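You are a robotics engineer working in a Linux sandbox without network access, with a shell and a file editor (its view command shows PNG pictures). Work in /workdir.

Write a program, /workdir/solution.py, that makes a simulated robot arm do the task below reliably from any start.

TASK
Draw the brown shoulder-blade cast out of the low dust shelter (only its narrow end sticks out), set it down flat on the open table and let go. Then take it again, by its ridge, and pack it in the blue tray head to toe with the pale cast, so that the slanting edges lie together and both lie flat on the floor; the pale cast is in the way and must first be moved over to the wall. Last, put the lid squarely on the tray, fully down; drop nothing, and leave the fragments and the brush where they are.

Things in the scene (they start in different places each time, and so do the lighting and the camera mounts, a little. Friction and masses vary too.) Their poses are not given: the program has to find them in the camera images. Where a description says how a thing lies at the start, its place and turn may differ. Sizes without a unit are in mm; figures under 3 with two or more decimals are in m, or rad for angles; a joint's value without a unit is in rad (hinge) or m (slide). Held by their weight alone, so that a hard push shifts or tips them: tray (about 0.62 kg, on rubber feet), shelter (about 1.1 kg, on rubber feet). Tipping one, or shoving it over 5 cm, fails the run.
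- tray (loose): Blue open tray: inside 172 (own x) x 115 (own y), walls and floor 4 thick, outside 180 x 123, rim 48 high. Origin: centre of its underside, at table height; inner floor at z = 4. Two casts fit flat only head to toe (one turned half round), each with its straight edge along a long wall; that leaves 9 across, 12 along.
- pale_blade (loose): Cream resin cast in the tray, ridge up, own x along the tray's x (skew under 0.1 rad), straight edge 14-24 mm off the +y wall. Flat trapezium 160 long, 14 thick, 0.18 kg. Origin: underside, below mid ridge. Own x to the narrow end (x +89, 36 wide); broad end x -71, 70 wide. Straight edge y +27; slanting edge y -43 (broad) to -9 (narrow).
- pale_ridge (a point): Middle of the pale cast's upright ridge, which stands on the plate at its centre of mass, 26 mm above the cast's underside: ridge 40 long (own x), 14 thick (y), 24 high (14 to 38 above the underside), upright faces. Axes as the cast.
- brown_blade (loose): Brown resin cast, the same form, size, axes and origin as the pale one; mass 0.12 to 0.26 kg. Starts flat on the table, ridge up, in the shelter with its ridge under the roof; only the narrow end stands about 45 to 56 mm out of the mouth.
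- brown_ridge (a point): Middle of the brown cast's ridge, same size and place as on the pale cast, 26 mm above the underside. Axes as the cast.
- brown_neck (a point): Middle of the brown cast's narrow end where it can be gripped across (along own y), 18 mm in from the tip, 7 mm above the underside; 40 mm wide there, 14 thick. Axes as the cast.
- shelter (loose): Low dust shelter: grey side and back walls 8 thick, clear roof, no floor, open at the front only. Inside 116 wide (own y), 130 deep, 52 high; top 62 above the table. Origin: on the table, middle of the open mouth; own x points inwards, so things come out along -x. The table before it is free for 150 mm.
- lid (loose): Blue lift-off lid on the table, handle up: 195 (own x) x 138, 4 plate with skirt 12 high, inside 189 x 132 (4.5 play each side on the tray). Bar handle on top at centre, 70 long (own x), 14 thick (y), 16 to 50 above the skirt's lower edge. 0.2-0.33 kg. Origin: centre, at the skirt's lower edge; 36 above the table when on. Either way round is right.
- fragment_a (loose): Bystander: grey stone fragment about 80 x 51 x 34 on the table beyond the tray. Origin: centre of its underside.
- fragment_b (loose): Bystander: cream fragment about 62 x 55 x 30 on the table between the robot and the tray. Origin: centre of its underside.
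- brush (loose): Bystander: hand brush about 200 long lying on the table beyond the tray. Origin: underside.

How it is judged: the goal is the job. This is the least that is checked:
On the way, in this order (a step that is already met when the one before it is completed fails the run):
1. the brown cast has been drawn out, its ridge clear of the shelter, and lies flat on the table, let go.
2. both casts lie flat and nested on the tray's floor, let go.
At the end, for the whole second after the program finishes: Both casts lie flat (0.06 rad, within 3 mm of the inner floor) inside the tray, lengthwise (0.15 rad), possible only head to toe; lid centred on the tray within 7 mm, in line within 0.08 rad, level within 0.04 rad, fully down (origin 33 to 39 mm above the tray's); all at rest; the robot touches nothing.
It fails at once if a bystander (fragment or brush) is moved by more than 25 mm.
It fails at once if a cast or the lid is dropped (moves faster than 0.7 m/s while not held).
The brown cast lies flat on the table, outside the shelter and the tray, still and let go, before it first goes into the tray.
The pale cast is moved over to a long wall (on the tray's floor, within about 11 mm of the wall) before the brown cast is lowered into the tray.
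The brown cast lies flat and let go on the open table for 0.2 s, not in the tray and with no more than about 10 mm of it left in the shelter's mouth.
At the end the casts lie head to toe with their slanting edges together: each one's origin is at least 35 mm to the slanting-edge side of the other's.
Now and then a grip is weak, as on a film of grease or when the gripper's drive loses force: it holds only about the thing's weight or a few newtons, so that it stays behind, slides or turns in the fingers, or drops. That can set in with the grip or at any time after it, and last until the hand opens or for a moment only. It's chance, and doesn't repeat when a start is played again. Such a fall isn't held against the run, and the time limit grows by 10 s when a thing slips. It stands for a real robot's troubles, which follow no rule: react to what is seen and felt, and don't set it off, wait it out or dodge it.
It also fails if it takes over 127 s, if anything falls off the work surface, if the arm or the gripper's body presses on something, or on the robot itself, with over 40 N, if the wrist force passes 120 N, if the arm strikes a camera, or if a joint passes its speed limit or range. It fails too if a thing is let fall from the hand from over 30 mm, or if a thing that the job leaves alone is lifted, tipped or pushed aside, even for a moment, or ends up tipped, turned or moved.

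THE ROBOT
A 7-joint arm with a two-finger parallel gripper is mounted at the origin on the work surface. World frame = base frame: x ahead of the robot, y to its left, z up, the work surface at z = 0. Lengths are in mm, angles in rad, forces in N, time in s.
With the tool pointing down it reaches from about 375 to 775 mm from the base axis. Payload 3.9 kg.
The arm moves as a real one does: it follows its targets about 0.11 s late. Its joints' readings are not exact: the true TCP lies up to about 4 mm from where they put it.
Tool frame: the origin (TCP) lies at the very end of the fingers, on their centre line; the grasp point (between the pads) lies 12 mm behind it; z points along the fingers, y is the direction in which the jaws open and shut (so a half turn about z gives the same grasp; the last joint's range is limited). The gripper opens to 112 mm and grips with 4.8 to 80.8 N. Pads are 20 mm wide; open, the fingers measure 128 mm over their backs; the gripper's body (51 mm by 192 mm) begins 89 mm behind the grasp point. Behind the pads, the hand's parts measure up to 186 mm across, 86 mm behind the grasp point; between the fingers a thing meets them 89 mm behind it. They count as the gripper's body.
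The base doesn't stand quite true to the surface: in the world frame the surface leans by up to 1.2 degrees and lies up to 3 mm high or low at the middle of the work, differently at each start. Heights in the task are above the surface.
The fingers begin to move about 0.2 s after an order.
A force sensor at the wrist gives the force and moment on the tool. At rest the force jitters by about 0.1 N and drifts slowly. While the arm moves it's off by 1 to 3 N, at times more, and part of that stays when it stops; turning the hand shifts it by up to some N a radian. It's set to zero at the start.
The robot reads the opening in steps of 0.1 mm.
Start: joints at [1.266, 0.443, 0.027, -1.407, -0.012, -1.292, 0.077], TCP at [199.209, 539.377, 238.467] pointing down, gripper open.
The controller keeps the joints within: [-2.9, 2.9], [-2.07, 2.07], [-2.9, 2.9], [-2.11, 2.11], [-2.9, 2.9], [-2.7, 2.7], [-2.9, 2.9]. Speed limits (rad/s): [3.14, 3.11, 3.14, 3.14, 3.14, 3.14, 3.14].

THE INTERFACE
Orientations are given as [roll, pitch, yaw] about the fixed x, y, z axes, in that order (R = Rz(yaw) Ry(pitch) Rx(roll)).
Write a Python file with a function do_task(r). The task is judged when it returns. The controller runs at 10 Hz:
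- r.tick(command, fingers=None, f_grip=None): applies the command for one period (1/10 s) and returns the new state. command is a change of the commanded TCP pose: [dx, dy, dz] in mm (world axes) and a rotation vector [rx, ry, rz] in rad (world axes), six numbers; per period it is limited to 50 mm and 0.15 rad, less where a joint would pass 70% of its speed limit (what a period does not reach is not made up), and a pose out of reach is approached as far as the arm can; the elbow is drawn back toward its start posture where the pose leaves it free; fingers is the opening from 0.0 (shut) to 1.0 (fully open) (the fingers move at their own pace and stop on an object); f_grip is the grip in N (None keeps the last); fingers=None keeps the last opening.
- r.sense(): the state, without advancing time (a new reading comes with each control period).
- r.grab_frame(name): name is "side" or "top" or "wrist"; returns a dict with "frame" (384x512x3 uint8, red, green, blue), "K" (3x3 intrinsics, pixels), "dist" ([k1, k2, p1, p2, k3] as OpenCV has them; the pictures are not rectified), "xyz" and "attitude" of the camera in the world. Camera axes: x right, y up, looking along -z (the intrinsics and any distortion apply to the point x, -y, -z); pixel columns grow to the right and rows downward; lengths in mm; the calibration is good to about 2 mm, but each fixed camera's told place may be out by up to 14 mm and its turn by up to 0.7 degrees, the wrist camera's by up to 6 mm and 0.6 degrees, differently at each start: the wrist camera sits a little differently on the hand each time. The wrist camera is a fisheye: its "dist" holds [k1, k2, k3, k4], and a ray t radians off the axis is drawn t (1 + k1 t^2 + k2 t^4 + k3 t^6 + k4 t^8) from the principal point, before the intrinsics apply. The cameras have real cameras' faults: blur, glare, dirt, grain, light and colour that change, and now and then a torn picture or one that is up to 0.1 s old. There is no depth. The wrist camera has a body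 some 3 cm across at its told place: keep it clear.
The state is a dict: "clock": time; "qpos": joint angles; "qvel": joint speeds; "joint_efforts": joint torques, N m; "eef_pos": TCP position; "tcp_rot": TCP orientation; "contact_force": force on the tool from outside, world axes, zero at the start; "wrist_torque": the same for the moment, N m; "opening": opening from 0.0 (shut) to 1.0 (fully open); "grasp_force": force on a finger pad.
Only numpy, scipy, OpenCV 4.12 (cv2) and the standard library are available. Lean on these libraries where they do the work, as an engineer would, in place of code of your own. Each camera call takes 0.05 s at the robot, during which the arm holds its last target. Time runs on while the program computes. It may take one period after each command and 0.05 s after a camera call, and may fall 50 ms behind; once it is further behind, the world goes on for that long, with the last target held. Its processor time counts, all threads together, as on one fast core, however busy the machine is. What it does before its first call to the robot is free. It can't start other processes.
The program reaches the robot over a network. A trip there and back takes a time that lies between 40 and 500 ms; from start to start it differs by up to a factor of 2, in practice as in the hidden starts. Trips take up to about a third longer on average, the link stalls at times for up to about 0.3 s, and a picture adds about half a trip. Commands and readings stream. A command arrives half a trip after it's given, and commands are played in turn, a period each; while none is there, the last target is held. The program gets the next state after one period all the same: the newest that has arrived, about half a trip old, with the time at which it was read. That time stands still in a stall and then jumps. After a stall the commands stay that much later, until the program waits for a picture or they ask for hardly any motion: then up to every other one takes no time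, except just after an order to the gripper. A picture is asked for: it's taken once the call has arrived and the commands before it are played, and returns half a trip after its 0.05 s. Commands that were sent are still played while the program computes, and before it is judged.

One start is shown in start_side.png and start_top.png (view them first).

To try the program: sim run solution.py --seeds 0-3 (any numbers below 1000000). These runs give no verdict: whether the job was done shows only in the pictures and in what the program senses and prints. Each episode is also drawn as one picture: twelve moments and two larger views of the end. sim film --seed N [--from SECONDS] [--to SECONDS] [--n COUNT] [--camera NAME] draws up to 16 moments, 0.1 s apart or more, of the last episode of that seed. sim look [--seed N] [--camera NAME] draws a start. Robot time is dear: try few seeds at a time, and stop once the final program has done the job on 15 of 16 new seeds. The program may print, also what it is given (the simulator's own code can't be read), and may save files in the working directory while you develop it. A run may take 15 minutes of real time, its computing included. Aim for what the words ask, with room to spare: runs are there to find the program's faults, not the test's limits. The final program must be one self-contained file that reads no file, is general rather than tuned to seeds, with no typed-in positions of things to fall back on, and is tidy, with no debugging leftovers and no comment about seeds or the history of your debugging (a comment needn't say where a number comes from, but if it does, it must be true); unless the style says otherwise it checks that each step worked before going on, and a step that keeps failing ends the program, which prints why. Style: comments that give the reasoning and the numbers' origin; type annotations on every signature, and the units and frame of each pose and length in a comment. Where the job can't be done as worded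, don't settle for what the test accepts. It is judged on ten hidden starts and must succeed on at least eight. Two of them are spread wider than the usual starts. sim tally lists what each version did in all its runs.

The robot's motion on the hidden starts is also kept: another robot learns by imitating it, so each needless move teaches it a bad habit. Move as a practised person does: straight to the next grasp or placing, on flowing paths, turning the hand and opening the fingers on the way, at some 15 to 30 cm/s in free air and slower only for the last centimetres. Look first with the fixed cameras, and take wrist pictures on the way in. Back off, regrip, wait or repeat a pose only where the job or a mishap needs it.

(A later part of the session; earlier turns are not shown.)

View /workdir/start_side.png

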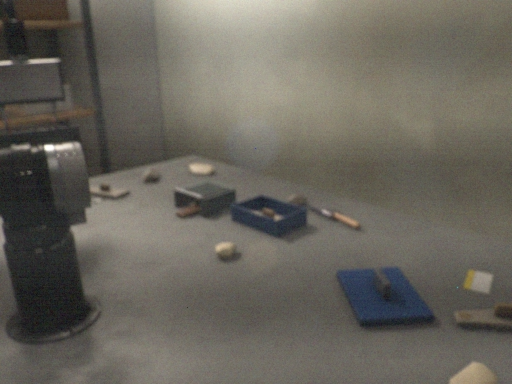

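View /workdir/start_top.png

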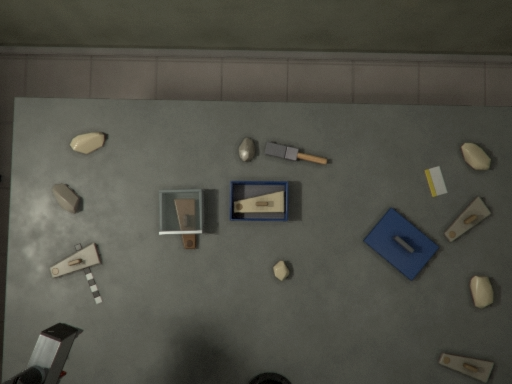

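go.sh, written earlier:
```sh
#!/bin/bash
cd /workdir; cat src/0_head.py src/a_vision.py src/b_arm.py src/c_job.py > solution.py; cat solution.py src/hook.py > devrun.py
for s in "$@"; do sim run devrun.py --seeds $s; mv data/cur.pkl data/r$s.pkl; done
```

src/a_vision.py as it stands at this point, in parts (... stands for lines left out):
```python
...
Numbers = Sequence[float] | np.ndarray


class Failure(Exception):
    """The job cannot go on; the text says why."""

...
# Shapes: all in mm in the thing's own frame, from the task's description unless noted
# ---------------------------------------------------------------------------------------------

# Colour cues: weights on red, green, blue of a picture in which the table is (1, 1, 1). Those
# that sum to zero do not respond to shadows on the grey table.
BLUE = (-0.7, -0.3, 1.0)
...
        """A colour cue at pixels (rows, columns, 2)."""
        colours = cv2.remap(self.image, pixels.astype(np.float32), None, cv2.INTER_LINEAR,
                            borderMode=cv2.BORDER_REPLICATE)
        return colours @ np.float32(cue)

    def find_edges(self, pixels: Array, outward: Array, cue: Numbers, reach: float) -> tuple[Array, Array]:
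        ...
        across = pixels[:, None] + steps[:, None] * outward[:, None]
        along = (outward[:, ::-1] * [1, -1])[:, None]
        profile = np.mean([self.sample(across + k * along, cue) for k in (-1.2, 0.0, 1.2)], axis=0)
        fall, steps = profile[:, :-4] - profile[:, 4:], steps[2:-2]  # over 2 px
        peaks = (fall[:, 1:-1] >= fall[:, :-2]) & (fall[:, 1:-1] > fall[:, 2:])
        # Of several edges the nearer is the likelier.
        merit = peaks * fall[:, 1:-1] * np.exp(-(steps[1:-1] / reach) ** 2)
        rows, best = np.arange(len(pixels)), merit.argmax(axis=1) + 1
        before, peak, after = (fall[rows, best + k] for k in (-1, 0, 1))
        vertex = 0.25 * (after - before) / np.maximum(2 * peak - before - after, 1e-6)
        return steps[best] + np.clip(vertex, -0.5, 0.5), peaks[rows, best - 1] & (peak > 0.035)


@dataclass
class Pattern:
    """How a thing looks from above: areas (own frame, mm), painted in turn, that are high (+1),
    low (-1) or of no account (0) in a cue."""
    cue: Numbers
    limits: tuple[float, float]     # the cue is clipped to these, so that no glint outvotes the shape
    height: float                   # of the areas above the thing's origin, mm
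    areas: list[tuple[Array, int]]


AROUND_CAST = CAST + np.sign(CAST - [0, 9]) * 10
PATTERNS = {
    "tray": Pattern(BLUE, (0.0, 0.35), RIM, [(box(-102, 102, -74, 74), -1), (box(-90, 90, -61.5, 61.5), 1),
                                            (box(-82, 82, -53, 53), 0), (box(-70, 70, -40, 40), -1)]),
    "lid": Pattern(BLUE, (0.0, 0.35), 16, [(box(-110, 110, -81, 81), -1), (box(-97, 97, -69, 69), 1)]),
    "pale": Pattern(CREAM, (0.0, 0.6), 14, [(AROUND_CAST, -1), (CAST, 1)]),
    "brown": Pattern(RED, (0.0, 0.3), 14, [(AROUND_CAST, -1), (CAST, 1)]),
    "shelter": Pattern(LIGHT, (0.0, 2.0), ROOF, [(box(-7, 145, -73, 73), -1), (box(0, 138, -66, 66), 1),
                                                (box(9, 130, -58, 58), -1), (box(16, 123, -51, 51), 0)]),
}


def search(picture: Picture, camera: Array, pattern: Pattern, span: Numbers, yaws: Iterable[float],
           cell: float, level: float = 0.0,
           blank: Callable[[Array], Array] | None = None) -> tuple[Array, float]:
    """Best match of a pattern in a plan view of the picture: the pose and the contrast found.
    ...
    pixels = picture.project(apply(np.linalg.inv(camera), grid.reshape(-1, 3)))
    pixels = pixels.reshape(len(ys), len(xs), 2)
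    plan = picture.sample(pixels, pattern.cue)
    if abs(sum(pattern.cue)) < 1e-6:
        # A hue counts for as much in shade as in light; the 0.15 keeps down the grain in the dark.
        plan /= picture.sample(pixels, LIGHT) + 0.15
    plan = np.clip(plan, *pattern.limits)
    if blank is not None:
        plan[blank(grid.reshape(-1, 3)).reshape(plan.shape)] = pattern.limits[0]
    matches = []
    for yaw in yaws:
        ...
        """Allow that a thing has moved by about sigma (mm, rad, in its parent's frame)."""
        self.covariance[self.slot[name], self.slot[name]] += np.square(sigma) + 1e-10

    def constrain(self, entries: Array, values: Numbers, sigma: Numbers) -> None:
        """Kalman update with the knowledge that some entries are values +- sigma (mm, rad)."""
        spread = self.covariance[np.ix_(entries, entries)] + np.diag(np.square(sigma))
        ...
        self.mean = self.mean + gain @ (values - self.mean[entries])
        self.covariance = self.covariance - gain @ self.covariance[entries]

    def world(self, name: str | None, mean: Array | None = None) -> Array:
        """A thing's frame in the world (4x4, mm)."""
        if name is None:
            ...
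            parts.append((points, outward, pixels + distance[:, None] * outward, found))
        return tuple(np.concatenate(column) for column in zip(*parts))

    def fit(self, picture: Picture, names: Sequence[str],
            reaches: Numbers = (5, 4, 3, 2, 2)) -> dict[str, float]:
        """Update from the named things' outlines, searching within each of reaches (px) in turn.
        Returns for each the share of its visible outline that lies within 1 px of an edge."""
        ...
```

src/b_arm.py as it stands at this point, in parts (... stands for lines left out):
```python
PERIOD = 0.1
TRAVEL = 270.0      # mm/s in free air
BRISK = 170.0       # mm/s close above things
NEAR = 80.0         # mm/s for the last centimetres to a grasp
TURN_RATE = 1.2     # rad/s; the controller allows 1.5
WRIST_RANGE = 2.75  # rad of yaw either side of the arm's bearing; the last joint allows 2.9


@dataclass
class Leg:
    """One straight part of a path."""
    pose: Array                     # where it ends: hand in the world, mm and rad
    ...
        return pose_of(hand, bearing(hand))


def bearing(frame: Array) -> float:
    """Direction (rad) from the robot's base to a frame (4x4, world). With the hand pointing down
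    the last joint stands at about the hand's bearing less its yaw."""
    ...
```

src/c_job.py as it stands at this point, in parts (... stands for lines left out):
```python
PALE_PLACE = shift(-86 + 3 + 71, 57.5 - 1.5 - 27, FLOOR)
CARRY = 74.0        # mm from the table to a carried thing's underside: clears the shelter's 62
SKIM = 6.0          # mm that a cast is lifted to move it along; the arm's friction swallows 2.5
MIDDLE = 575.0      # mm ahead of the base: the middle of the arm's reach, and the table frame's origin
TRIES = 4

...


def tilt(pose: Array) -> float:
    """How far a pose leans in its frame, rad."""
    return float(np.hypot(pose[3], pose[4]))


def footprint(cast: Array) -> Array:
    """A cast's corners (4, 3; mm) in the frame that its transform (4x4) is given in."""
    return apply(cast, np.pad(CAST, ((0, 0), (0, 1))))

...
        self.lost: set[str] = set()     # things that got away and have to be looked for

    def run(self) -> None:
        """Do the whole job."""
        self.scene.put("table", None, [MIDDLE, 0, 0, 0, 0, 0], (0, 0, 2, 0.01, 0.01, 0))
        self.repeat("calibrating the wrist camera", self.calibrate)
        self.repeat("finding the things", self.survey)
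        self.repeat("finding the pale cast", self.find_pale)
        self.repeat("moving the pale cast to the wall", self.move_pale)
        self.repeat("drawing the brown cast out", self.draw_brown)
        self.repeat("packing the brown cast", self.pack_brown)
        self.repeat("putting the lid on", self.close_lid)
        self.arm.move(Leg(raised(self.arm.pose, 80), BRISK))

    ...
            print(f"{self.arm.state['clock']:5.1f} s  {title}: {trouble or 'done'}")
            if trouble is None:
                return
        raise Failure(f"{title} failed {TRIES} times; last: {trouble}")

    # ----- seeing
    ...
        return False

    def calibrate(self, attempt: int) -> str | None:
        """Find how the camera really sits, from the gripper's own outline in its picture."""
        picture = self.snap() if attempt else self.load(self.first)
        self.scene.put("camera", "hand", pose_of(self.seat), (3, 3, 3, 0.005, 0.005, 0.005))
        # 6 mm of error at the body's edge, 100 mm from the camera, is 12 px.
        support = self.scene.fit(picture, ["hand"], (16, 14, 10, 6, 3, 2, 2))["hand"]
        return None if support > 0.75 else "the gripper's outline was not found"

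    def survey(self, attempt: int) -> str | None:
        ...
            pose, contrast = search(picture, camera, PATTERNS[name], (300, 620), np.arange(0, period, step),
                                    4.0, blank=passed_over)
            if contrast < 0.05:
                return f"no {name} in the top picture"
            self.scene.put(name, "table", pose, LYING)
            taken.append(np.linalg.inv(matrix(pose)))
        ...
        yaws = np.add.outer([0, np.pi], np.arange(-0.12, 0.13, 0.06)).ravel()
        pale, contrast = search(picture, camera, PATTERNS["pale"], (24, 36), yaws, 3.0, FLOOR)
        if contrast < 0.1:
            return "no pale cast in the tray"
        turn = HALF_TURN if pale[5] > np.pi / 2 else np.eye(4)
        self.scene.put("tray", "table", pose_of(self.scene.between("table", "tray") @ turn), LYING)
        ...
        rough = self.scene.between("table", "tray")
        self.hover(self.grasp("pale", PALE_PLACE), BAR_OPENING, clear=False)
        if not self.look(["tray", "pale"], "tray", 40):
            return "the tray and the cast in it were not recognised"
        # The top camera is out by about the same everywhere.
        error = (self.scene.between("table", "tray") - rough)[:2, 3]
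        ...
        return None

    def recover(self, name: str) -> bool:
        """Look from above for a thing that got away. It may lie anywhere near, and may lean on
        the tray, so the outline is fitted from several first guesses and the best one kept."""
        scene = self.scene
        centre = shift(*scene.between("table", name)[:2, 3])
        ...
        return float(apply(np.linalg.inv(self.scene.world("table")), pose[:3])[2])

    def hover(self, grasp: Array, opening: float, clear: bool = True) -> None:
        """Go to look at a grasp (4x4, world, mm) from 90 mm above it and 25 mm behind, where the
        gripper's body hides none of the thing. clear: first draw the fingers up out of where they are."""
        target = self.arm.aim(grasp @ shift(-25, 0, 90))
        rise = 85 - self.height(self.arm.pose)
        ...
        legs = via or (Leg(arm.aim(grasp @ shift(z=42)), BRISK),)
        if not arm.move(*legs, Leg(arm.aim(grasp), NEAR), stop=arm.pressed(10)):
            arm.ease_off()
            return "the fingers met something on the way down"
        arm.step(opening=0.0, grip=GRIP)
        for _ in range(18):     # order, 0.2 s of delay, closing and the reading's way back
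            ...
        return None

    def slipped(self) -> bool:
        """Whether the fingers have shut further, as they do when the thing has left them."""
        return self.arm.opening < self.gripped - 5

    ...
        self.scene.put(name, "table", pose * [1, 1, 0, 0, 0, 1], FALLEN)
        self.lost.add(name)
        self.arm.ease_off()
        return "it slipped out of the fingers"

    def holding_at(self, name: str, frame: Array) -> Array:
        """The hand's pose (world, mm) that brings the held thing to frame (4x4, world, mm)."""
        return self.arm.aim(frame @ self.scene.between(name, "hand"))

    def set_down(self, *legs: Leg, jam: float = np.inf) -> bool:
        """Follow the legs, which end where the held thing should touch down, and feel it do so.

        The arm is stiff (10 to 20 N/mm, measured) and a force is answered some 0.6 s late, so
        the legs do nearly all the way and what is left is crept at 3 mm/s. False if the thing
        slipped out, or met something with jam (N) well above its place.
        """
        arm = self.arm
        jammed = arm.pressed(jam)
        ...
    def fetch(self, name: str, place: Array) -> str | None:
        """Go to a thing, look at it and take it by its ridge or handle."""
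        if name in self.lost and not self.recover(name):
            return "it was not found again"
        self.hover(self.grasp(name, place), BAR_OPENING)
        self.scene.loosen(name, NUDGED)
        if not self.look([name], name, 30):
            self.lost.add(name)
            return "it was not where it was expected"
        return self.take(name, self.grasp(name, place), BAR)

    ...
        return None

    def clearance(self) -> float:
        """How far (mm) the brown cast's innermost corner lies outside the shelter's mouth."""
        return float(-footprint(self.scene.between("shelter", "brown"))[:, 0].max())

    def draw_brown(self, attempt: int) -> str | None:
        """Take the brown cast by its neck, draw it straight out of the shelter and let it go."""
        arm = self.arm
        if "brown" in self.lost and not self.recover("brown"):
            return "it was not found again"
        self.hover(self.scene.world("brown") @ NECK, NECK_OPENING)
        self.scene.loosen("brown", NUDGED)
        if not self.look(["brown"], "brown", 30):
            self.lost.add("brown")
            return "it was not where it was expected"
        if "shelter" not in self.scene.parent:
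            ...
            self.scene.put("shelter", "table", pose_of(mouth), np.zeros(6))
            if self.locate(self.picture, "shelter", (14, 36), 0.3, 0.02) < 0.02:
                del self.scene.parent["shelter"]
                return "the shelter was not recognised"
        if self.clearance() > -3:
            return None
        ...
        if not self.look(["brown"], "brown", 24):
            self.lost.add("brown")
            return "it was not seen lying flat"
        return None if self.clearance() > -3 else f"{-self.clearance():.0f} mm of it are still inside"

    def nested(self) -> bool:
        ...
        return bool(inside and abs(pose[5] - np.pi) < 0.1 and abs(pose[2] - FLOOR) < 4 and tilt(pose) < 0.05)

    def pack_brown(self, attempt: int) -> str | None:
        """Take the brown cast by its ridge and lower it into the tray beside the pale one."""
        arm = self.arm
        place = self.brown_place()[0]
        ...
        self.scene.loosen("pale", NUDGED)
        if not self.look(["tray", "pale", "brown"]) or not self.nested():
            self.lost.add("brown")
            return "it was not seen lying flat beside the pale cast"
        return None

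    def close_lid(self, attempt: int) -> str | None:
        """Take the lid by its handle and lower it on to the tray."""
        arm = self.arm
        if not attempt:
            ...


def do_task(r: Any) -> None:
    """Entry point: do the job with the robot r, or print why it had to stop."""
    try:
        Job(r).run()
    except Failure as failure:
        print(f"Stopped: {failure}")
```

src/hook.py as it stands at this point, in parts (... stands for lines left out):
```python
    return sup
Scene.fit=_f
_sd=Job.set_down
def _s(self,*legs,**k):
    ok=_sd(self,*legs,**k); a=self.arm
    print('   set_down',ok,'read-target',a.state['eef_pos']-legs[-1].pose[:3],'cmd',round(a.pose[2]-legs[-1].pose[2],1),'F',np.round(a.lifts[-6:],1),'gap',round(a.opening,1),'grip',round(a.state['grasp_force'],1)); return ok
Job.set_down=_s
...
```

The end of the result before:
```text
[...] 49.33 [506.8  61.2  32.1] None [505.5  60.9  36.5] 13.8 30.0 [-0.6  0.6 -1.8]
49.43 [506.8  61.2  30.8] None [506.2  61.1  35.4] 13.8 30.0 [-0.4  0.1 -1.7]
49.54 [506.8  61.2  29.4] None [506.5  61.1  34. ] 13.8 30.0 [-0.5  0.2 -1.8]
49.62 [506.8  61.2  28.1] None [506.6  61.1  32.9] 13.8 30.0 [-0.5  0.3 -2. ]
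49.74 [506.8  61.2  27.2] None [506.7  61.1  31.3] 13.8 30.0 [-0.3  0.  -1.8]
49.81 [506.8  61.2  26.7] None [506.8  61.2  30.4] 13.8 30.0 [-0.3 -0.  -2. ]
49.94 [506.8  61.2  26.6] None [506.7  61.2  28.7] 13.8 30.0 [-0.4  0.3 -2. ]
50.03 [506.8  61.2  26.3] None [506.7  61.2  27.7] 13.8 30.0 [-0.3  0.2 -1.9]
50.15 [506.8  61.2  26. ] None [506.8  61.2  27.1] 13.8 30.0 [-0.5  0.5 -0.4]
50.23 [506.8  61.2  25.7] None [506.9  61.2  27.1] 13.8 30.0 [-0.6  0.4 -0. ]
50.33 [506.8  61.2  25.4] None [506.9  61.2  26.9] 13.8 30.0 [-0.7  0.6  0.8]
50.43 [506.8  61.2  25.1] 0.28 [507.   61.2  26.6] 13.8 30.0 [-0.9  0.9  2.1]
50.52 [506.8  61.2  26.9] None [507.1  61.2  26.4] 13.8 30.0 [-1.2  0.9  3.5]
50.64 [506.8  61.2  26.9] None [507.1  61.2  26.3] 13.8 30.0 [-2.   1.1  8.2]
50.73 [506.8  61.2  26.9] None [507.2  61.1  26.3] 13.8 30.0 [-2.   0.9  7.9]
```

```bash
cd /workdir; cat > src/probe3.py <<'E'
np.set_printoptions(precision=3,suppress=True,linewidth=200)
def do_task(r):
    j=Job(r); sc=j.scene; sc.put("table", None, [MIDDLE, 0, 0, 0, 0, 0], (0, 0, 2, 0.01, 0.01, 0))
    j.calibrate(0); j.survey(0); j.find_pale(0); a=j.arm
    print(j.scene.mean[j.scene.slot['tray']])
    base=copy.deepcopy(j.scene)
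    a.move(Leg(a.aim(j.scene.world('tray')@shift(25,0,115,np.pi)),200)); j.scene.loosen('tray',(10,10,0,0,0,.1)); j.scene.covariance[14:21,:]*=1e-3;j.scene.covariance[:,14:21]*=1e-3; print(j.look(['tray']),j.scene.mean[j.scene.slot['tray']])
    a.move(Leg(np.array([330,260,100,0,0,0.]),250),Leg(np.array([330,260,20,0,0,0.]),150))
    a.move(Leg(np.array([200,260,20,0,0,0.]),60)); a.hold(8); s=a.state
    print(s['eef_pos'],np.hypot(*s['eef_pos'][:2]),s['tcp_rot'],s['qpos'])
    for p,fi in ():pass
E
cat solution.py src/probe3.py > p3.py; sim run p3.py --seeds 3
```

```text
seed 3: ran (16.4 s, 0.35 s of it while the program computed)
  peaks (forces smoothed over 0.04 s; joint_speed as a share of its limit): {'wrist_N': 1.17, 'joint_speed': 0.38}
  printed:
    [ 56.38  -76.317  -0.04    0.     -0.      1.613]
    True [ 56.762 -74.062  -0.038   0.     -0.      1.614]
    [199.71  260.251  20.277] 328.04640357411853 [-3.142 -0.001  0.001] [ 1.735  0.865 -1.059 -2.11   1.067 -0.859  0.007]
seed 3 drawn, picture: /workdir/pics/film_29_3.png
1 run
```

```bash
cd /workdir; python3 - <<'E'
s=open('src/a_vision.py').read()
a=s.index("# Colour cues:"); b=s.index("def box(")
s=s[:a]+'''# Colour cues: weights on red, green and blue of a picture in which the table is (1, 1, 1), and an
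# offset; what is sought comes out positive. Where the weights sum to zero the cue is a hue, and
# does not respond to shadows on the grey table.
BLUE = (-0.7, -0.3, 1.0, 0.0)
NOT_BLUE = (0.7, 0.3, -1.0, 1.0)
RED = (1.0, -0.5, -0.5, 0.0)
CREAM = (1.0, 0.0, -0.8, 0.0)
LIGHT = (0.33, 0.33, 0.33, 0.0)
DARK = (-0.33, -0.33, -0.33, 3.0)


'''+s[b:]
s=s.replace("return colours @ np.float32(cue)","return colours @ np.float32(cue[:3]) + np.float32(cue[3])")
a=s.index("        fall, steps = profile"); b=s.index("@dataclass\nclass Pattern")
s=s[:a]+'''        fall, steps = profile[:, :-4] - profile[:, 4:], steps[2:-2]  # over 2 px
        peaks = (fall[:, 1:-1] >= fall[:, :-2]) & (fall[:, 1:-1] > fall[:, 2:])
        # Only a fall from above zero can be the thing's edge; one from the tray's dark floor to its
        # blue wall is none of a cast's. Of several edges the nearer is the likelier.
        strength = peaks * np.minimum(fall, profile[:, :-4] + 0.03)[:, 1:-1]
        rows = np.arange(len(pixels))
        best = np.argmax(strength * np.exp(-(steps[1:-1] / reach) ** 2), axis=1)
        before, peak, after = (fall[rows, best + k] for k in (0, 1, 2))
        vertex = 0.25 * (after - before) / np.maximum(2 * peak - before - after, 1e-6)  # of a parabola
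        return steps[best + 1] + np.clip(vertex, -0.5, 0.5), strength[rows, best] > 0.035  # above the grain


'''+s[b:]
s=s.replace("if abs(sum(pattern.cue)) < 1e-6:","if abs(sum(pattern.cue[:3])) < 1e-6:")
s=s.replace('''    limits: tuple[float, float]     # the cue is clipped to these, so that no glint outvotes the shape
''','''    ceiling: float                  # the cue is clipped to 0..ceiling, so that no glint outvotes the shape
''').replace("plan = np.clip(plan, *pattern.limits)","plan = np.clip(plan, 0.0, pattern.ceiling)").replace("= pattern.limits[0]","= 0.0")
a=s.index("PATTERNS = {"); b=s.index("def search(")
s=s[:a]+'''PATTERNS = {
    "tray": Pattern(BLUE, 0.35, RIM, [(box(-102, 102, -74, 74), -1), (box(-90, 90, -61.5, 61.5), 1),
                                      (box(-82, 82, -53, 53), 0), (box(-70, 70, -40, 40), -1)]),
    "lid": Pattern(BLUE, 0.35, 16, [(box(-110, 110, -81, 81), -1), (box(-97, 97, -69, 69), 1)]),
    "pale": Pattern(CREAM, 0.5, 14, [(AROUND_CAST, -1), (CAST, 1)]),
    "brown": Pattern(RED, 0.3, 14, [(AROUND_CAST, -1), (CAST, 1)]),
    # Through the clear roof the tops of the walls, and a lip over the mouth, show as a light frame.
    "shelter": Pattern(LIGHT, 2.0, ROOF, [(box(-7, 145, -73, 73), -1), (box(0, 138, -66, 66), 1),
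                                          (box(9, 130, -58, 58), -1), (box(16, 123, -51, 51), 0)]),
}


'''+s[b:]
a=s.index("    def constrain("); b=s.index("    def world(")
s=s[:a]+s[b:]
open('src/a_vision.py','w').write(s)

s=open('src/b_arm.py').read()
s=s.replace("NEAR = 80.0         # mm/s for the last centimetres to a grasp\n","NEAR = 80.0         # mm/s for the last centimetres to a grasp\nLAST = 35.0         # mm/s for the very last: stopping from NEAR the arm was seen to run on 3 mm\n")
a=s.index("    def aim("); b=s.index("def bearing(")
s=s[:a]+'''    def refresh(self) -> None:
        """With the arm at rest: read it, and start afresh from there if it fell short of its command."""
        self.state = self.robot.sense()
        if np.linalg.norm(self.state["eef_pos"] - self.pose[:3]) > 8:
            self.pose = pose_of(hand_of(self.state), self.pose[5])


def aim(hand: Array) -> Array:
    """The pose of a hand frame (4x4, world, mm), its yaw taken within the wrist's range."""
    return pose_of(hand, bearing(hand))


'''+s[b:]
open('src/b_arm.py','w').write(s)
E
cat > src/c_job.py <<'E'


# ---------------------------------------------------------------------------------------------
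# The job
# ---------------------------------------------------------------------------------------------

# Grasps: the hand frame in the thing's frame (mm). The fingertips stay 5 to 6 mm off the plate
# below them, several times the error in height.
GRASPS = {"pale": shift(z=19), "brown": shift(z=19), "lid": shift(z=22)}
# At the neck the jaws lie midway between the two edges, which differ by atan(34 / 160) = 0.21, and
# the camera faces the shelter. The fingertips are 4 mm off the table.
NECK = shift(71, 7, 4, np.pi + 0.105)
BAR, NECK_WIDTH = 14.0, 40.0    # mm between the pads on a ridge or the handle, and on the neck
SPARE = 17.0        # mm that the fingers open beyond that; their backs then clear a wall 27 mm off a ridge
GRIP = 30.0         # N; nine times the heaviest weight, and well short of the wrist's limit in a jam
HALF_TURN = shift(yaw=np.pi)

# The pale cast's place in the tray (mm): 1.5 off the long wall, and its broad end 3 off the end
# wall, which draws its slanting edge back and leaves more room beside it.
PALE_PLACE = shift(-86 + 3 + 71, 57.5 - 1.5 - 27, FLOOR)
CARRY = ROOF + 20   # mm from the table to a thing's underside as it sets off: the shelter is the tallest
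SKIM = 6.0          # mm that a cast is lifted to move it along; the arm's friction swallows up to 2.5
MIDDLE = 575.0      # mm ahead of the base: the middle of the arm's reach, and the table frame's origin
TRIES = 4

# Ways down into place: (mm above it, mm/s to get there). Each begins 16 to 20 mm over the rim.
# Were the cast to slip out, the fingers would shut and run on into the top of its ridge, 19 mm
# above the grasp, until the news arrives 0.6 s later: at 14 mm/s that is under 9 mm.
DESCENTS = {"brown": ((64, BRISK), (52, 50), (36, 60), (25, 30), (0, 14)),
            "lid": ((28, BRISK), (16, 40), (0, 18))}

# How well a pose is known beforehand (mm, rad): [x, y, z, tilt_x, tilt_y, yaw].
LYING = (5, 5, 0.3, 0.001, 0.001, 0.05)         # flat on the table or the tray's floor
NUDGED = (2, 2, 0, 0, 0, 0.015)                 # since it was last seen
HELD = (4, 0.4, 4, 0.01, 0.08, 0.01)            # it can slide and pivot only in the pads' plane
PERCHED = (0, 0, 3, 0.04, 0.04, 0)              # added where lying flat is what is to be checked
FALLEN = (15, 15, 20, 0.3, 0.3, 0.15)
READING = (0.5, 0.5, 0.6, 0.002, 0.002, 0.002)  # the joints' error, from one picture to the next


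def tilt(pose: Array) -> float:
    """How far a pose leans in its frame, rad."""
    return float(np.hypot(pose[3], pose[4]))


def flat(pose: Array, level: float) -> Array:
    """A pose laid flat at height level (mm) in its frame."""
    return np.array([pose[0], pose[1], level, 0.0, 0.0, pose[5]])


def footprint(cast: Array) -> Array:
    """A cast's corners (4, 3; mm) in the frame that its transform (4x4) is given in."""
    return apply(cast, np.pad(CAST, ((0, 0), (0, 1))))


class Job:
    """The steps of the task. A step raises Mishap if it did not work, and is then tried again."""

    def __init__(self, robot: Any) -> None:
        self.robot, self.scene = robot, Scene()
        self.top = Picture(robot.grab_frame("top"))
        self.picture = Picture(robot.grab_frame("wrist"))   # the latest from the wrist
        self.arm = Arm(robot)
        # The camera's told seat in the hand frame (4x4, mm), taken while the arm is at rest.
        self.seat = np.linalg.inv(hand_of(self.arm.state)) @ self.picture.told
        self.lost: set[str] = set()     # things that got away and have to be looked for
        self.gripped = 0.0              # mm between the pads when the present grip closed
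        self.tray_yaw = 0.0             # the hand's yaw (world, rad) when it last measured the tray

    def run(self) -> None:
        """Do the whole job."""
        # The surface leans by up to 1.2 degrees and lies up to 3 mm off.
        self.scene.put("table", None, [MIDDLE, 0, 0, 0, 0, 0], (0, 0, 2, 0.01, 0.01, 0))
        self.repeat("calibrating the wrist camera", self.calibrate)
        self.repeat("finding the things", self.survey)
        self.repeat("measuring the tray", self.measure_tray)
        self.repeat("moving the pale cast to the wall", self.move_pale)
        self.repeat("drawing the brown cast out", self.draw_brown)
        self.repeat("packing the brown cast", self.pack_brown)
        self.repeat("putting the lid on", self.close_lid)
        self.arm.move(Leg(raised(self.arm.pose, 70), BRISK))

    def repeat(self, title: str, step: Callable[[bool], None]) -> None:
        """Try a step, telling it whether this is a retry, until it works; give up after TRIES."""
        for attempt in range(TRIES):
            try:
                step(attempt > 0)
            except Mishap as mishap:
                print(f"{self.arm.state['clock']:5.1f} s  {title}: {mishap}")
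            else:
                print(f"{self.arm.state['clock']:5.1f} s  {title}: done")
                return
        raise Failure(f"{title} failed {TRIES} times")

    # ----- seeing

    def snap(self) -> None:
        """Take a wrist picture, once the arm, which runs 0.11 s late, has come to rest."""
        self.arm.hold(1)
        self.picture = Picture(self.robot.grab_frame("wrist"))
        self.arm.refresh()

    def place_hand(self) -> None:
        """Put the hand into the scene as it stood when the latest wrist picture was taken."""
        self.scene.put("hand", None, pose_of(self.picture.told @ np.linalg.inv(self.seat)), READING)
        self.scene.shapes["hand"] = hand_shape(self.arm.opening)

    def behind_hand(self, frame: Array) -> Callable[[Array], Array]:
        """A test for points (mm, in frame: 4x4, world) that the gripper hides from its camera."""
        to_hand = np.linalg.inv(self.scene.world("hand")) @ frame
        eye, prisms = self.scene.between("hand", "camera")[:3, 3], self.scene.shapes["hand"]
        return lambda points: np.any([prism.hides(eye, apply(to_hand, points)) for prism in prisms], axis=0)

    def locate(self, name: str, span: Numbers, turn: float, step: float) -> float:
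        """Move a thing to where its pattern best matches the latest picture, within +-span (mm,
        its own x and y) and +-turn (rad, in steps). Returns the contrast found."""
        scene = self.scene
        yaws = step * np.arange(-round(turn / step), round(turn / step) + 1)
        found, contrast = search(self.picture, scene.between(name, "camera"), PATTERNS[name], span, yaws, 2.0,
                                 blank=self.behind_hand(scene.world(name)))
        scene.mean[scene.slot[name]] = pose_of(scene.between(scene.parent[name], name) @ matrix(found))
        return contrast

    def look(self, *names: str, span: float = 0.0) -> bool:
        """Update the named things from a wrist picture, after seeking the first within +-span (mm).
        If they do not fit, as in a torn picture, take another and cast a wider net."""
        before = copy.deepcopy(self.scene)
        for reaches, enough in (((5, 4, 3, 2, 2), 0.65), ((12, 9, 6, 4, 3, 2, 2), 0.5)):
            self.snap()
            self.place_hand()
            if span:
                self.locate(names[0], (span, span), 0.16, 0.04)
            if min(self.scene.fit(self.picture, names, reaches).values()) > enough:
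                if "tray" in names:
                    self.tray_yaw = self.arm.pose[5]
                return True
            self.scene = copy.deepcopy(before)
        return False

    def calibrate(self, retry: bool) -> None:
        """Find how the camera really sits, from the gripper's own outline in its picture."""
        if retry:
            self.snap()
        self.place_hand()
        self.scene.put("camera", "hand", pose_of(self.seat), (3, 3, 3, 0.005, 0.005, 0.005))
        # 6 mm of error at the body's edge, 100 mm from the camera, is 12 px.
        if self.scene.fit(self.picture, ["hand"], (16, 14, 10, 6, 3, 2, 2))["hand"] < 0.7:
            raise Mishap("the gripper's outline was not found")

    def survey(self, retry: bool) -> None:
        """Find the lid, the tray and both casts in the top picture."""
        scene = self.scene
        picture = Picture(self.robot.grab_frame("top")) if retry else self.top
        camera = np.linalg.inv(scene.world("table")) @ picture.told
        taken: list[Array] = []

        def passed_over(points: Array) -> Array:
            """Points (table frame, mm) far out of reach or on something already found."""
            out = np.hypot(points[:, 0] + MIDDLE, points[:, 1]) > 930
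            for frame in taken:
                out |= np.all(np.abs(apply(frame, points)[:, :2]) < (98, 70), axis=1)
            return out

        for name, period, step in (("lid", np.pi, 0.07), ("tray", np.pi, 0.06), ("brown", 2 * np.pi, 0.08)):
            pose, contrast = search(picture, camera, PATTERNS[name], (280, 600), np.arange(0, period, step),
                                    4.0, blank=passed_over)
            if contrast < 0.05:
                raise Mishap(f"no {name} in the top picture")
            scene.put(name, "table", pose, LYING)
            taken.append(np.linalg.inv(matrix(pose)))
        camera = np.linalg.inv(scene.world("tray")) @ picture.told
        yaws = np.add.outer([0, np.pi], np.arange(-0.12, 0.13, 0.06)).ravel()
        pale, contrast = search(picture, camera, PATTERNS["pale"], (24, 36), yaws, 3.0, FLOOR)
        if contrast < 0.08:
            raise Mishap("no pale cast in the tray")
        # The tray looks alike both ways round; its x points as the pale cast's does.
        turn = HALF_TURN if pale[5] > np.pi / 2 else np.eye(4)
        scene.put("tray", "table", pose_of(scene.between("table", "tray") @ turn), LYING)
        scene.put("pale", "tray", pose_of(turn @ matrix(pale)), LYING)

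    def measure_tray(self, retry: bool) -> None:
        """On the way in to the pale cast, measure it and the tray."""
        rough = self.scene.between("table", "tray")
        if not retry:
            self.hover(self.grasp("pale", PALE_PLACE), BAR + SPARE)
        if not self.look("tray", "pale", span=44):
            raise Mishap("the tray and the cast in it were not recognised")
        # The top camera is out by about the same everywhere.
        error = (self.scene.between("table", "tray") - rough)[:2, 3]
        for name in ("brown", "lid"):
            self.scene.mean[self.scene.slot[name][:2]] += error

    def recover(self, name: str) -> None:
        """Look from above for a thing that got away. It may lie anywhere near, and may lean on
        the tray, so its outline is fitted from several first guesses and the best fit is kept."""
        arm, scene = self.arm, self.scene
        centre = shift(*scene.between("table", name)[:2, 3])    # in the table frame
        above = aim(scene.world("table") @ centre @ shift(yaw=arm.pose[5]) @ shift(-45, 0, 150))
        arm.move(*self.way_out(), Leg(above, BRISK, BAR + SPARE))
        self.snap()
        self.place_hand()
        camera = np.linalg.inv(centre) @ scene.between("table", "camera")
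        blank = self.behind_hand(scene.world("table") @ centre)
        yaws = np.arange(0, np.pi if name == "lid" else 2 * np.pi, 0.1)
        fits = []
        for level, leans in ((0, [(0, 0)]), (RIM - 6, [(0, 0)]),
                             (RIM / 2, [(0.3, 0), (-0.3, 0), (0, 0.3), (0, -0.3)])):
            found, _ = search(self.picture, camera, PATTERNS[name], (130, 130), yaws, 4.0, level, blank)
            for lean in leans:
                trial = copy.deepcopy(scene)
                trial.put(name, "table", pose_of(centre @ matrix(found) @ matrix([0, 0, 0, *lean, 0])), FALLEN)
                fits.append((trial.fit(self.picture, [name], (12, 10, 8, 6, 4, 3, 2, 2))[name], trial))
        support, best = max(fits, key=lambda fit: fit[0])
        pose = pose_of(best.between("table", name))
        if support < 0.55:
            raise Mishap("it was not found again")
        if tilt(pose) > 0.7:
            raise Mishap("it lies too steeply to be taken")
        if abs(pose[2]) < 6 and tilt(pose) < 0.1 and not self.in_tray(best.between("tray", name)):
            best.put(name, "table", flat(pose, 0.0), LYING)
        self.scene = best
        self.lost.discard(name)

    @staticmethod
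    def in_tray(frame: Array) -> bool:
        """Whether a frame's origin (4x4, tray frame, mm) lies within the tray's walls."""
        return bool(np.all(np.abs(frame[:2, 3]) < (86, 57.5)))

    # ----- handling

    def grasp(self, name: str, place: Array | None) -> Array:
        """The hand frame (4x4, world, mm) for taking a thing that is to go to place (4x4, tray
        frame; None: either way round): whichever way needs less turning within the wrist's range."""
        def turning(way: Array) -> float:
            frames = [self.scene.world(name) @ way]
            if place is not None:
                frames.append(self.scene.world("tray") @ place @ way)
            yaws = [aim(frame)[5] for frame in frames]
            beyond = max(abs(yaw - bearing(frame)) for yaw, frame in zip(yaws, frames)) - WRIST_RANGE
            return float(np.abs(np.diff([self.arm.pose[5], *yaws])).sum() + 100 * max(beyond, 0.0))
        return self.scene.world(name) @ min((GRASPS[name], GRASPS[name] @ HALF_TURN), key=turning)

    def height(self, position: Array) -> float:
        """How high a position (world, mm) lies above the table, mm."""
        return float(apply(np.linalg.inv(self.scene.world("table")), position)[2])

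    def way_out(self) -> list[Leg]:
        """The straight rise, if any is needed, that frees the fingers to travel."""
        height = self.height(self.arm.pose[:3])
        return [Leg(raised(self.arm.pose, max(CARRY - height, 35)), BRISK)] if height < 100 else []

    def hover(self, grasp: Array, opening: float) -> None:
        """Go to look at a grasp (4x4, world, mm) from 90 mm above it and 25 mm behind, where the
        gripper's body hides none of the thing. The fingers go to opening (mm) on the way."""
        self.arm.move(*self.way_out(), Leg(aim(grasp @ shift(-25, 0, 90)), TRAVEL, opening))

    def inspect(self, name: str, grasp: Array, opening: float) -> None:
        """Hover over a grasp (4x4, world, mm) with the fingers at opening (mm), and measure the thing."""
        self.hover(grasp, opening)
        self.scene.loosen(name, NUDGED)
        if not self.look(name, span=30):
            self.lost.add(name)
            raise Mishap("it was not where it was expected")

    def take(self, name: str, grasp: Array, width: float, *via: Leg) -> None:
        """Go down on a grasp (4x4, world, mm), from above or else by way of via, and grip
        something that should be width (mm) across."""
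        arm = self.arm
        legs = via or (Leg(aim(grasp @ shift(z=42)), BRISK), Leg(aim(grasp @ shift(z=10)), NEAR))
        if not arm.move(*legs, Leg(aim(grasp), LAST), stop=arm.pressed(10)):
            arm.ease_off()
            raise Mishap("the fingers met something on the way down")
        arm.step(opening=0.0, grip=GRIP)
        # The arm winds up against the least error once it is held fast. Commanding 1 mm upwards,
        # which its friction hides, makes that a lift rather than a push on the table.
        for period in range(18):
            arm.step(raised(arm.pose, 0.25 * (2 <= period < 6)))
            if arm.state["grasp_force"] > 0.6 * GRIP:
                break
        if abs(arm.opening - width) > 6 or arm.state["grasp_force"] < 0.6 * GRIP:
            mishap = Mishap(f"poor grip, {arm.state['grasp_force']:.0f} N across {arm.opening:.0f} mm")
            arm.step(opening=width + SPARE)
            arm.hold(3)
            raise mishap
        self.gripped = arm.opening
        held = pose_of(np.linalg.inv(grasp) @ self.scene.world(name))
        held[2] += grasp[2, 3] - arm.state["eef_pos"][2]    # sideways the jaws centre it; in height they don't
        self.scene.put(name, "hand", held, HELD)

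    def slipped(self) -> bool:
        """Whether the fingers have shut further, as they do when the thing has left them."""
        return self.arm.opening < self.gripped - 6

    def check_held(self, name: str) -> None:
        """If the thing has left the hand, note about where and raise Mishap."""
        if self.slipped():
            fell = hand_of(self.arm.state) @ self.scene.between("hand", name)
            self.scene.put(name, "table", flat(pose_of(np.linalg.inv(self.scene.world("table")) @ fell), 0), FALLEN)
            self.lost.add(name)
            self.arm.ease_off()
            raise Mishap("it slipped out of the fingers")

    def holding_at(self, name: str, frame: Array) -> Array:
        """The hand's pose (world, mm) that brings the held thing to frame (4x4, world, mm)."""
        return aim(frame @ self.scene.between(name, "hand"))

    def set_down(self, name: str, *legs: Leg, jam: float = np.inf) -> bool:
        """Follow the legs, which end where the held thing should touch down, and feel it do so.
        False if it met something with jam (N) well above its place.

        The arm is stiff (10 to 20 N/mm, measured) and a force is answered some 0.6 s late, so
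        the legs do nearly all the way and what is left is crept at 3 mm/s.
        """
        arm = self.arm
        jammed = arm.pressed(jam)
        if arm.move(*legs, stop=lambda: jammed() or self.slipped()):
            touched = arm.pressed(2.5)
            for _ in range(20):
                if jammed() or touched() or self.slipped():
                    break
                arm.step(raised(arm.pose, -0.3))
        self.check_held(name)
        return not (jammed() and arm.state["eef_pos"][2] - legs[-1].pose[2] > 4)

    def let_go(self, name: str, parent: str, level: float) -> None:
        """Open the fingers; the thing should then lie at height level (mm) in parent's frame."""
        placed = matrix(self.arm.pose) @ self.scene.between("hand", name)
        self.scene.put(name, parent, flat(pose_of(np.linalg.inv(self.scene.world(parent)) @ placed), level), LYING)
        self.arm.ease_off(self.gripped + SPARE)
        self.arm.hold(2)    # the fingers start 0.2 s after the order

    def skim(self, name: str, down: Array, speed: float) -> None:
        """Lift the held thing just clear, move it at speed (mm/s) and set it down with the hand
        at down (world, mm)."""
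        self.set_down(name, Leg(raised(self.arm.pose, SKIM), 40), Leg(raised(down, SKIM), speed), Leg(down, 20))

    def deliver(self, name: str, place: Array, back: Numbers, peek: bool) -> None:
        """Carry the held thing to above place (4x4, tray frame, mm), see how it hangs, lower it
        into place and let go. As it rises it first moves by back (world x, y; mm).

        The lid hides the tray, and goes on by the tray's last measurement. With peek, or after
        catching on the rim, it waits 60 mm short, from where the tray's end can be seen as well.
        """
        arm, descent = self.arm, DESCENTS[name]

        def over(height: float, short: float = 0.0) -> Array:
            """The hand's pose (world, mm) with the thing height above its place and short of it (mm)."""
            pose = self.holding_at(name, self.scene.world("tray") @ shift(z=height) @ place)
            return aim(matrix(pose) @ shift(-short))

        underside = self.height((matrix(arm.pose) @ self.scene.between("hand", name))[:3, 3])
        loose = raised(arm.pose, 25) + [*back, 0, 0, 0, 0]
        legs = [Leg(loose, NEAR), Leg(raised(loose, max(CARRY - 25 - underside, 20)), BRISK)]
        for _ in range(TRIES):
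            short = 60.0 if peek and name == "lid" else 0.0
            arm.move(*legs, Leg(over(descent[0][0], short), TRAVEL), stop=self.slipped)
            self.check_held(name)
            self.scene.loosen(name, HELD)
            self.scene.loosen("tray", np.multiply(NUDGED, 2 if peek else 1))
            seen = self.look(name) if name == "lid" and not peek else self.look(name, "tray")
            self.check_held(name)
            legs, peek = [], True
            if seen:
                stages = descent if short else descent[1:]
                if self.set_down(name, *(Leg(over(height), speed) for height, speed in stages), jam=10):
                    self.let_go(name, "tray", place[2, 3])
                    self.scene.loosen(name, PERCHED)
                    return
                arm.ease_off()
                legs = [Leg(over(descent[0][0]), NEAR)]
            print(f"{arm.state['clock']:5.1f} s  {name}: {'caught on the way down' if seen else 'not recognised'}")
        raise Failure(f"the {name} could not be brought into place; it is still in the hand")

    # ----- the steps

    def brown_place(self) -> tuple[Array, float]:
        """The brown cast's place (4x4, tray frame, mm), midway between the far wall and the pale
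        cast as that lies, and the room (mm) that there is across."""
        x = 86 - 5 - 71     # broad end 5 mm off its end wall, narrow end 7 mm off the other
        (x0, y0, _), (x1, y1, _) = footprint(self.scene.between("tray", "pale"))[:2]    # its slanting edge
        slant = footprint(shift(x, yaw=np.pi))[:2]
        touching = np.min(y0 + (slant[:, 0] - x0) * (y1 - y0) / (x1 - x0) - slant[:, 1])
        at_wall = -57.5 + 27
        return shift(x, (touching + at_wall) / 2, FLOOR, np.pi), float(touching - at_wall)

    def clearance(self) -> float:
        """How far (mm) the brown cast's innermost corner lies outside the shelter's mouth."""
        return float(-footprint(self.scene.between("shelter", "brown"))[:, 0].max())

    def brown_packed(self) -> bool:
        """Whether the brown cast was seen flat on the tray's floor, head to toe with the pale one.
        Riding on that one's edge it would lean by 14 / 70 = 0.2 rad and stand 6 mm high."""
        pose = pose_of(self.scene.between("tray", "brown"), np.pi)
        inside = np.all(np.abs(footprint(matrix(pose))[:, :2]) < (86 + 3, 57.5 + 3))
        return bool(inside and abs(pose[5] - np.pi) < 0.1 and pose[2] < FLOOR + 4.5 and tilt(pose) < 0.09)

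    def lid_on(self) -> bool:
        """Whether the lid was seen square on the tray and fully down. With one side of its skirt
        on the rim it would lean by at least 12 / 189 = 0.06 rad and stand 6 mm high."""
        pose = pose_of(self.scene.between("tray", "lid"))
        return bool(np.all(np.abs(pose[:2]) < 6.5) and abs(wrap(pose[5], np.pi)) < 0.07
                    and abs(pose[2] - LID_ON) < 3.5 and tilt(pose) < 0.04)

    def move_pale(self, retry: bool) -> None:
        """Move the pale cast over to the wall along its straight edge."""
        if retry:
            self.inspect("pale", self.grasp("pale", PALE_PLACE), BAR + SPARE)
        self.take("pale", self.grasp("pale", PALE_PLACE), BAR)
        try:
            self.skim("pale", self.holding_at("pale", self.scene.world("tray") @ PALE_PLACE), 45)
        except Mishap:      # it can only be on the tray's floor, close by
            self.scene.put("pale", "tray", flat(pose_of(self.scene.between("tray", "pale")), FLOOR), LYING)
            raise
        self.let_go("pale", "tray", FLOOR)
        self.scene.loosen("tray", NUDGED)
        if not self.look("pale", "tray"):
            raise Mishap("it was not seen where it was put")
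        gap = 57.5 - footprint(self.scene.between("tray", "pale"))[2:, 1].min()
        room = self.brown_place()[1]
        if gap > 5 or room < 5.5:
            raise Mishap(f"it is {gap:.0f} mm off the wall and leaves {room:.0f} mm of room")

    def find_shelter(self) -> None:
        """Find the shelter round the brown cast in the latest picture."""
        # The tip, at x = 89, stands about 50 mm out; the broad end's middle is at y = -8.
        mouth = self.scene.between("table", "brown") @ shift(89 - 50, -8, 0, np.pi)
        self.scene.put("shelter", "table", pose_of(mouth), np.zeros(6))
        if self.locate("shelter", (14, 36), 0.3, 0.02) < 0.02:
            del self.scene.parent["shelter"]
            raise Mishap("the shelter was not recognised")

    def draw_brown(self, retry: bool) -> None:
        """Take the brown cast by its neck, draw it straight out of the shelter and let it go."""
        if "brown" in self.lost:
            self.recover("brown")
        self.inspect("brown", self.scene.world("brown") @ NECK, NECK_WIDTH + SPARE + 6)
        if "shelter" not in self.scene.parent:
            self.find_shelter()
        if self.clearance() > -3:   # it slipped when it was already out
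            return
        # The table is free for 150 mm and the cast is 160 long: draw it only 4 mm beyond the mouth.
        out = -self.scene.world("shelter")[:3, 0] * (4 - self.clearance())
        self.take("brown", self.scene.world("brown") @ NECK, NECK_WIDTH)
        down = self.arm.pose + [*out, 0, 0, 0]
        down[2] = self.arm.state["eef_pos"][2] + out[2]
        self.skim("brown", down, 150)
        self.let_go("brown", "table", 0.0)
        if not self.look("brown", span=30):
            self.lost.add("brown")
            raise Mishap("it was not seen lying flat on the table")
        if self.clearance() < -3:
            raise Mishap(f"{-self.clearance():.0f} mm of it are still inside")

    def pack_brown(self, retry: bool) -> None:
        """Take the brown cast by its ridge and lower it into the tray beside the pale one."""
        arm = self.arm
        if "brown" in self.lost:
            self.recover("brown")
            if self.brown_packed():     # it slipped into its place
                return
        place, hop = self.brown_place()[0], ()
        if retry:
            self.inspect("brown", self.grasp("brown", place), BAR + SPARE)
        else:
            # From the neck the fingers hop along the plate, 14 mm thick, to come down astride the ridge.
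            cast, grasp = self.scene.world("brown"), self.grasp("brown", place)
            up = raised(arm.pose, max(26 - self.height(arm.pose[:3]), 0))
            ahead = aim(shift(*(42 * cast[:3, 0])) @ grasp @ shift(z=11))
            hop = (Leg(up, NEAR), Leg(ahead, NEAR, BAR + SPARE), Leg(aim(grasp @ shift(z=7)), 110))
        # Backing off to 12 mm from the mouth while rising keeps the broad end from under the roof.
        at_mouth = abs(self.scene.between("shelter", "brown")[1, 3]) < 66 and -20 < self.clearance() < 12
        back = -self.scene.world("shelter")[:2, 0] * (12 - self.clearance()) * at_mouth
        self.take("brown", self.grasp("brown", place), BAR, *hop)
        self.deliver("brown", place, back, retry)
        self.scene.loosen("tray", NUDGED)
        if not (self.look("brown", "tray") and self.brown_packed()):
            self.lost.add("brown")
            raise Mishap("it was not seen lying flat beside the pale cast")

    def close_lid(self, retry: bool) -> None:
        """Take the lid by its handle and lower it on to the tray."""
        if "lid" in self.lost:
            self.recover("lid")
            if self.lid_on():           # it slipped into its place
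                return
        self.inspect("lid", self.grasp("lid", None), BAR + SPARE)
        self.take("lid", self.grasp("lid", None), BAR)
        # Either way round is right. With the hand turned as it was when it measured the tray, what
        # is left of the camera's error (about 1 mm) is the same for lid and tray, and cancels.
        tray = self.scene.world("tray")
        place = min((shift(z=LID_ON), shift(z=LID_ON) @ HALF_TURN),
                    key=lambda way: abs(self.holding_at("lid", tray @ way)[5] - self.tray_yaw))
        self.deliver("lid", place, (0, 0), retry)
        if not (self.look("lid") and self.lid_on()):
            self.lost.add("lid")
            raise Mishap("it was not seen square on the tray and fully down")


def do_task(r: Any) -> None:
    """Entry point: do the job with the robot r, or print why it had to stop."""
    try:
        Job(r).run()
    except Failure as failure:
        print(f"Stopped: {failure}")
E
python3 - <<'E'
s=open('src/a_vision.py').read()
s=s.replace('''class Failure(Exception):''','''class Mishap(Exception):
    """A step did not work and may be tried again; the text says what happened."""


class Failure(Exception):''')
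s=s.replace('''    def fit(self, picture: Picture, names: Sequence[str],
            reaches: Numbers = (5, 4, 3, 2, 2)) -> dict[str, float]:''','''    def fit(self, picture: Picture, names: Sequence[str], reaches: Numbers) -> dict[str, float]:''')
open('src/a_vision.py','w').write(s)
s=open('src/hook.py').read()
s=s.replace("def _s(self,*legs,**k):\n    ok=_sd(self,*legs,**k)","def _s(self,name,*legs,**k):\n    ok=_sd(self,name,*legs,**k)")
open('src/hook.py','w').write(s)
E
./go.sh 1 6 18
```

```text
seed 1: ran (43.75 s, 0.7 s of it while the program computed)
  peaks (forces smoothed over 0.04 s; joint_speed as a share of its limit): {'wrist_N': 34.05, 'joint_speed': 0.32}
  printed:
       fit hand:0.91 [ 74.231   9.018 190.25   -0.004   0.237  -1.572] tbl [0. 0. 0.]
      0.9 s  calibrating the wrist camera: done
      0.9 s  finding the things: done
       fit tray:1.00 [ 69.186 152.351  -0.008  -0.      0.      1.836] pale:1.00 [-8.461 10.583  4.006  0.     0.    -0.05 ] tbl [-0.342 -0.002  0.001]
      4.5 s  measuring the tray: done
       set_down True read-target [0.912 0.176 0.313] cmd -2.4 F [-1.7 -1.6 -1.5 -1.6 -1.6  6.3] gap 13.9 grip 30.0
       fit pale:0.90 [-11.864  28.451   3.918  -0.      0.      0.001] tray:1.00 [ 69.509 152.264  -0.017  -0.     -0.      1.833] tbl [-0.774 -0.006 -0.   ]
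      9.9 s  moving the pale cast to the wall: done
       fit brown:0.93 [  10.608 -427.297   -0.016    0.       0.      -3.139] tbl [-1.279 -0.002  0.002]
       set_down True read-target [ 0.42  -1.084  1.864] cmd -2.1 F [-1.6 -1.1 -1.  -1.1 -1.   3.5] gap 39.9 grip 32.3
       fit brown:1.00 [ -98.988 -424.872    0.072   -0.       0.      -3.147] tbl [-0.488 -0.002  0.012]
     19.4 s  drawing the brown cast out: done
       fit brown:1.00 [ -1.363   0.06  -19.73   -0.      0.034  -3.137] tray:0.97 [ 68.747 152.233   0.001  -0.     -0.      1.836] tbl [-0.4   -0.002  0.013]
       set_down True read-target [0.198 0.01  0.995] cmd -0.9 F [-2.5 -2.3 -2.2 -2.3 -1.5  1.1] gap 13.8 grip 30.0
       fit brown:0.98 [  6.754 -26.91    2.983   0.      0.002  -3.146] tray:1.00 [ 69.091 152.624   0.004  -0.      0.      1.837] tbl [-0.246 -0.002  0.013]
     30.7 s  packing the brown cast: done
       fit lid:1.00 [  5.987 409.172   0.021  -0.     -0.      1.229] tbl [-0.148 -0.002  0.013]
       fit lid:0.97 [  0.369   0.036 -21.687  -0.002   0.006   0.002] tbl [-0.113 -0.001  0.013]
       set_down True read-target [ 0.07  -0.08   0.372] cmd -1.8 F [-2.7 -2.8 -2.2 -0.1 -0.1  1.9] gap 13.8 grip 30.0
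       fit lid:0.98 [ 0.007  0.094 36.312  0.006 -0.005  0.   ] tbl [-0.084 -0.001  0.013]
     41.3 s  putting the lid on: done
seed 1 drawn, picture: /workdir/pics/film_30_1.png
1 run
seed 6: ran (43.66 s, 0.68 s of it while the program computed)
  peaks (forces smoothed over 0.04 s; joint_speed as a share of its limit): {'wrist_N': 41.19, 'joint_speed': 0.44}
  printed:
       fit hand:0.89 [ 71.981  13.969 187.38   -0.001   0.232  -1.574] tbl [0. 0. 0.]
      0.9 s  calibrating the wrist camera: done
      0.9 s  finding the things: done
       fit tray:1.00 [-106.415   74.663    0.057   -0.       0.       1.487] pale:1.00 [-7.442 14.986  4.022  0.     0.    -0.06 ] tbl [2.534 0.003 0.011]
      4.5 s  measuring the tray: done
       set_down True read-target [ 0.505 -0.327  0.041] cmd -2.4 F [-1.8 -1.6 -1.3 -1.7  0.6  7.2] gap 13.8 grip 30.0
       fit pale:0.89 [-11.963  27.576   3.917   0.      0.      0.011] tray:0.99 [-106.036   74.384    0.059   -0.       0.       1.488] tbl [2.612 0.001 0.009]
     10.0 s  moving the pale cast to the wall: done
       fit brown:0.89 [ 51.961 276.569  -0.007   0.      0.      3.084] tbl [2.369 0.001 0.012]
       set_down True read-target [0.209 1.105 0.368] cmd -3.0 F [-1.6 -1.6 -1.8 -1.1 -1.1 10.6] gap 39.9 grip 29.9
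       fit brown:0.99 [-55.276 284.763   0.036   0.      0.      3.1  ] tbl [2.057 0.004 0.016]
     19.1 s  drawing the brown cast out: done
       fit brown:1.00 [  0.753  -0.21  -21.441   0.001   0.026  -3.14 ] tray:1.00 [-107.269   74.876    0.029   -0.       0.       1.488] tbl [2.113 0.004 0.016]
       set_down True read-target [0.465 0.109 3.629] cmd -0.3 F [-2.2 -2.   0.   2.7  2.4  4.4] gap 13.8 grip 30.0
       fit brown:0.98 [  7.804 -27.009   3.373  -0.     -0.005  -3.141] tray:1.00 [-106.772   74.852    0.04    -0.       0.       1.487] tbl [2.046 0.005 0.017]
     29.2 s  packing the brown cast: done
       fit lid:1.00 [  80.654 -267.538    0.024    0.       0.       1.765] tbl [2.25  0.004 0.017]
       fit lid:0.85 [ -0.414  -0.206 -22.24    0.     -0.007   0.001] tbl [2.294 0.004 0.017]
       set_down True read-target [ 0.403 -0.605  0.305] cmd -1.8 F [-2.5 -2.7 -2.6 -1.4 -0.7  1. ] gap 13.8 grip 30.0
       fit lid:0.81 [-0.333 -0.391 36.22   0.004 -0.007  0.003] tbl [2.465 0.003 0.017]
     41.1 s  putting the lid on: done
seed 6 drawn, picture: /workdir/pics/film_31_6.png
1 run
seed 18: ran (52.21 s, 0.59 s of it while the program computed)
  peaks (forces smoothed over 0.04 s; joint_speed as a share of its limit): {'wrist_N': 32.36, 'joint_speed': 0.44}
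  printed:
       fit hand:0.82 [ 75.475  12.845 187.687   0.001   0.233  -1.568] tbl [0. 0. 0.]
      0.7 s  calibrating the wrist camera: done
      0.7 s  finding the things: done
       fit tray:1.00 [36.6   69.488  0.037  0.    -0.     1.311] pale:1.00 [-7.775 15.215  4.013 -0.     0.     0.04 ] tbl [ 1.645  0.003 -0.002]
      4.4 s  measuring the tray: done
       set_down True read-target [ 0.052  1.355 -0.178] cmd -2.4 F [-1.6 -1.6 -1.6 -2.1 -1.7  6.4] gap 13.8 grip 30.0
       fit pale:0.98 [-10.832  27.921   3.933   0.      0.      0.006] tray:0.99 [37.151 68.72   0.036  0.    -0.     1.312] tbl [ 1.607  0.003 -0.005]
      9.6 s  moving the pale cast to the wall: done
       fit brown:0.95 [ 11.553 372.257  -0.006  -0.      0.      3.105] tbl [ 1.617  0.002 -0.005]
       set_down True read-target [-0.289  0.566 -1.099] cmd -3.0 F [-1.7 -1.6 -1.5 -1.2 -1.   4. ] gap 40.0 grip 29.9
       fit brown:1.00 [-105.195  370.512   -0.022    0.       0.      -3.167] tbl [ 1.552  0.001 -0.006]
     18.1 s  drawing the brown cast out: done
       fit brown:0.94 [ -0.582  -0.139 -16.499   0.001   0.045  -3.141] tray:1.00 [36.244 69.322  0.051  0.    -0.     1.31 ] tbl [ 1.563  0.001 -0.006]
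       set_down False read-target [0.503 0.084 4.139] cmd -0.0 F [-2.  -1.9  2.5  2.7  3.  20.1] gap 13.8 grip 30.0
     26.9 s  brown: caught on the way down
       fit brown:0.98 [ -1.243  -0.003 -16.299   0.      0.068  -3.143] tray:1.00 [36.42  69.631  0.053  0.    -0.     1.314] tbl [ 1.556  0.001 -0.006]
       set_down False read-target [0.577 0.167 4.27 ] cmd -0.3 F [-1.9 -2.   2.   3.2  2.9 19. ] gap 13.8 grip 30.0
     32.2 s  brown: caught on the way down
       fit brown:0.96 [ -2.146  -0.066 -16.617   0.      0.08   -3.142] tray:1.00 [36.425 69.684  0.054  0.    -0.     1.313] tbl [ 1.558  0.001 -0.006]
       set_down True read-target [ 0.418 -0.395  3.913] cmd 0.0 F [-1.9 -2.2 -2.   0.1  2.6 17.1] gap 13.8 grip 30.0
       fit brown:0.85 [  8.954 -26.909   3.767   0.003  -0.007  -3.142] tray:1.00 [37.086 69.348  0.066  0.    -0.     1.314] tbl [ 1.64   0.001 -0.007]
     38.1 s  packing the brown cast: done
       fit lid:0.94 [ -92.536 -413.198    0.008    0.      -0.       0.875] tbl [ 1.446  0.003 -0.009]
       fit lid:0.85 [ -0.508  -0.259 -22.575   0.002  -0.012  -0.   ] tbl [ 1.454  0.003 -0.009]
       set_down True read-target [ 0.067 -0.148  1.099] cmd -0.6 F [-2.5 -2.4 -2.4 -2.2 -2.5  0.3] gap 13.8 grip 30.0
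       fit lid:0.81 [ 0.212 -0.036 37.017  0.005 -0.009 -0.   ] tbl [ 1.583  0.002 -0.008]
     49.8 s  putting the lid on: done
seed 18 drawn, picture: /workdir/pics/film_32_18.png
1 run
```

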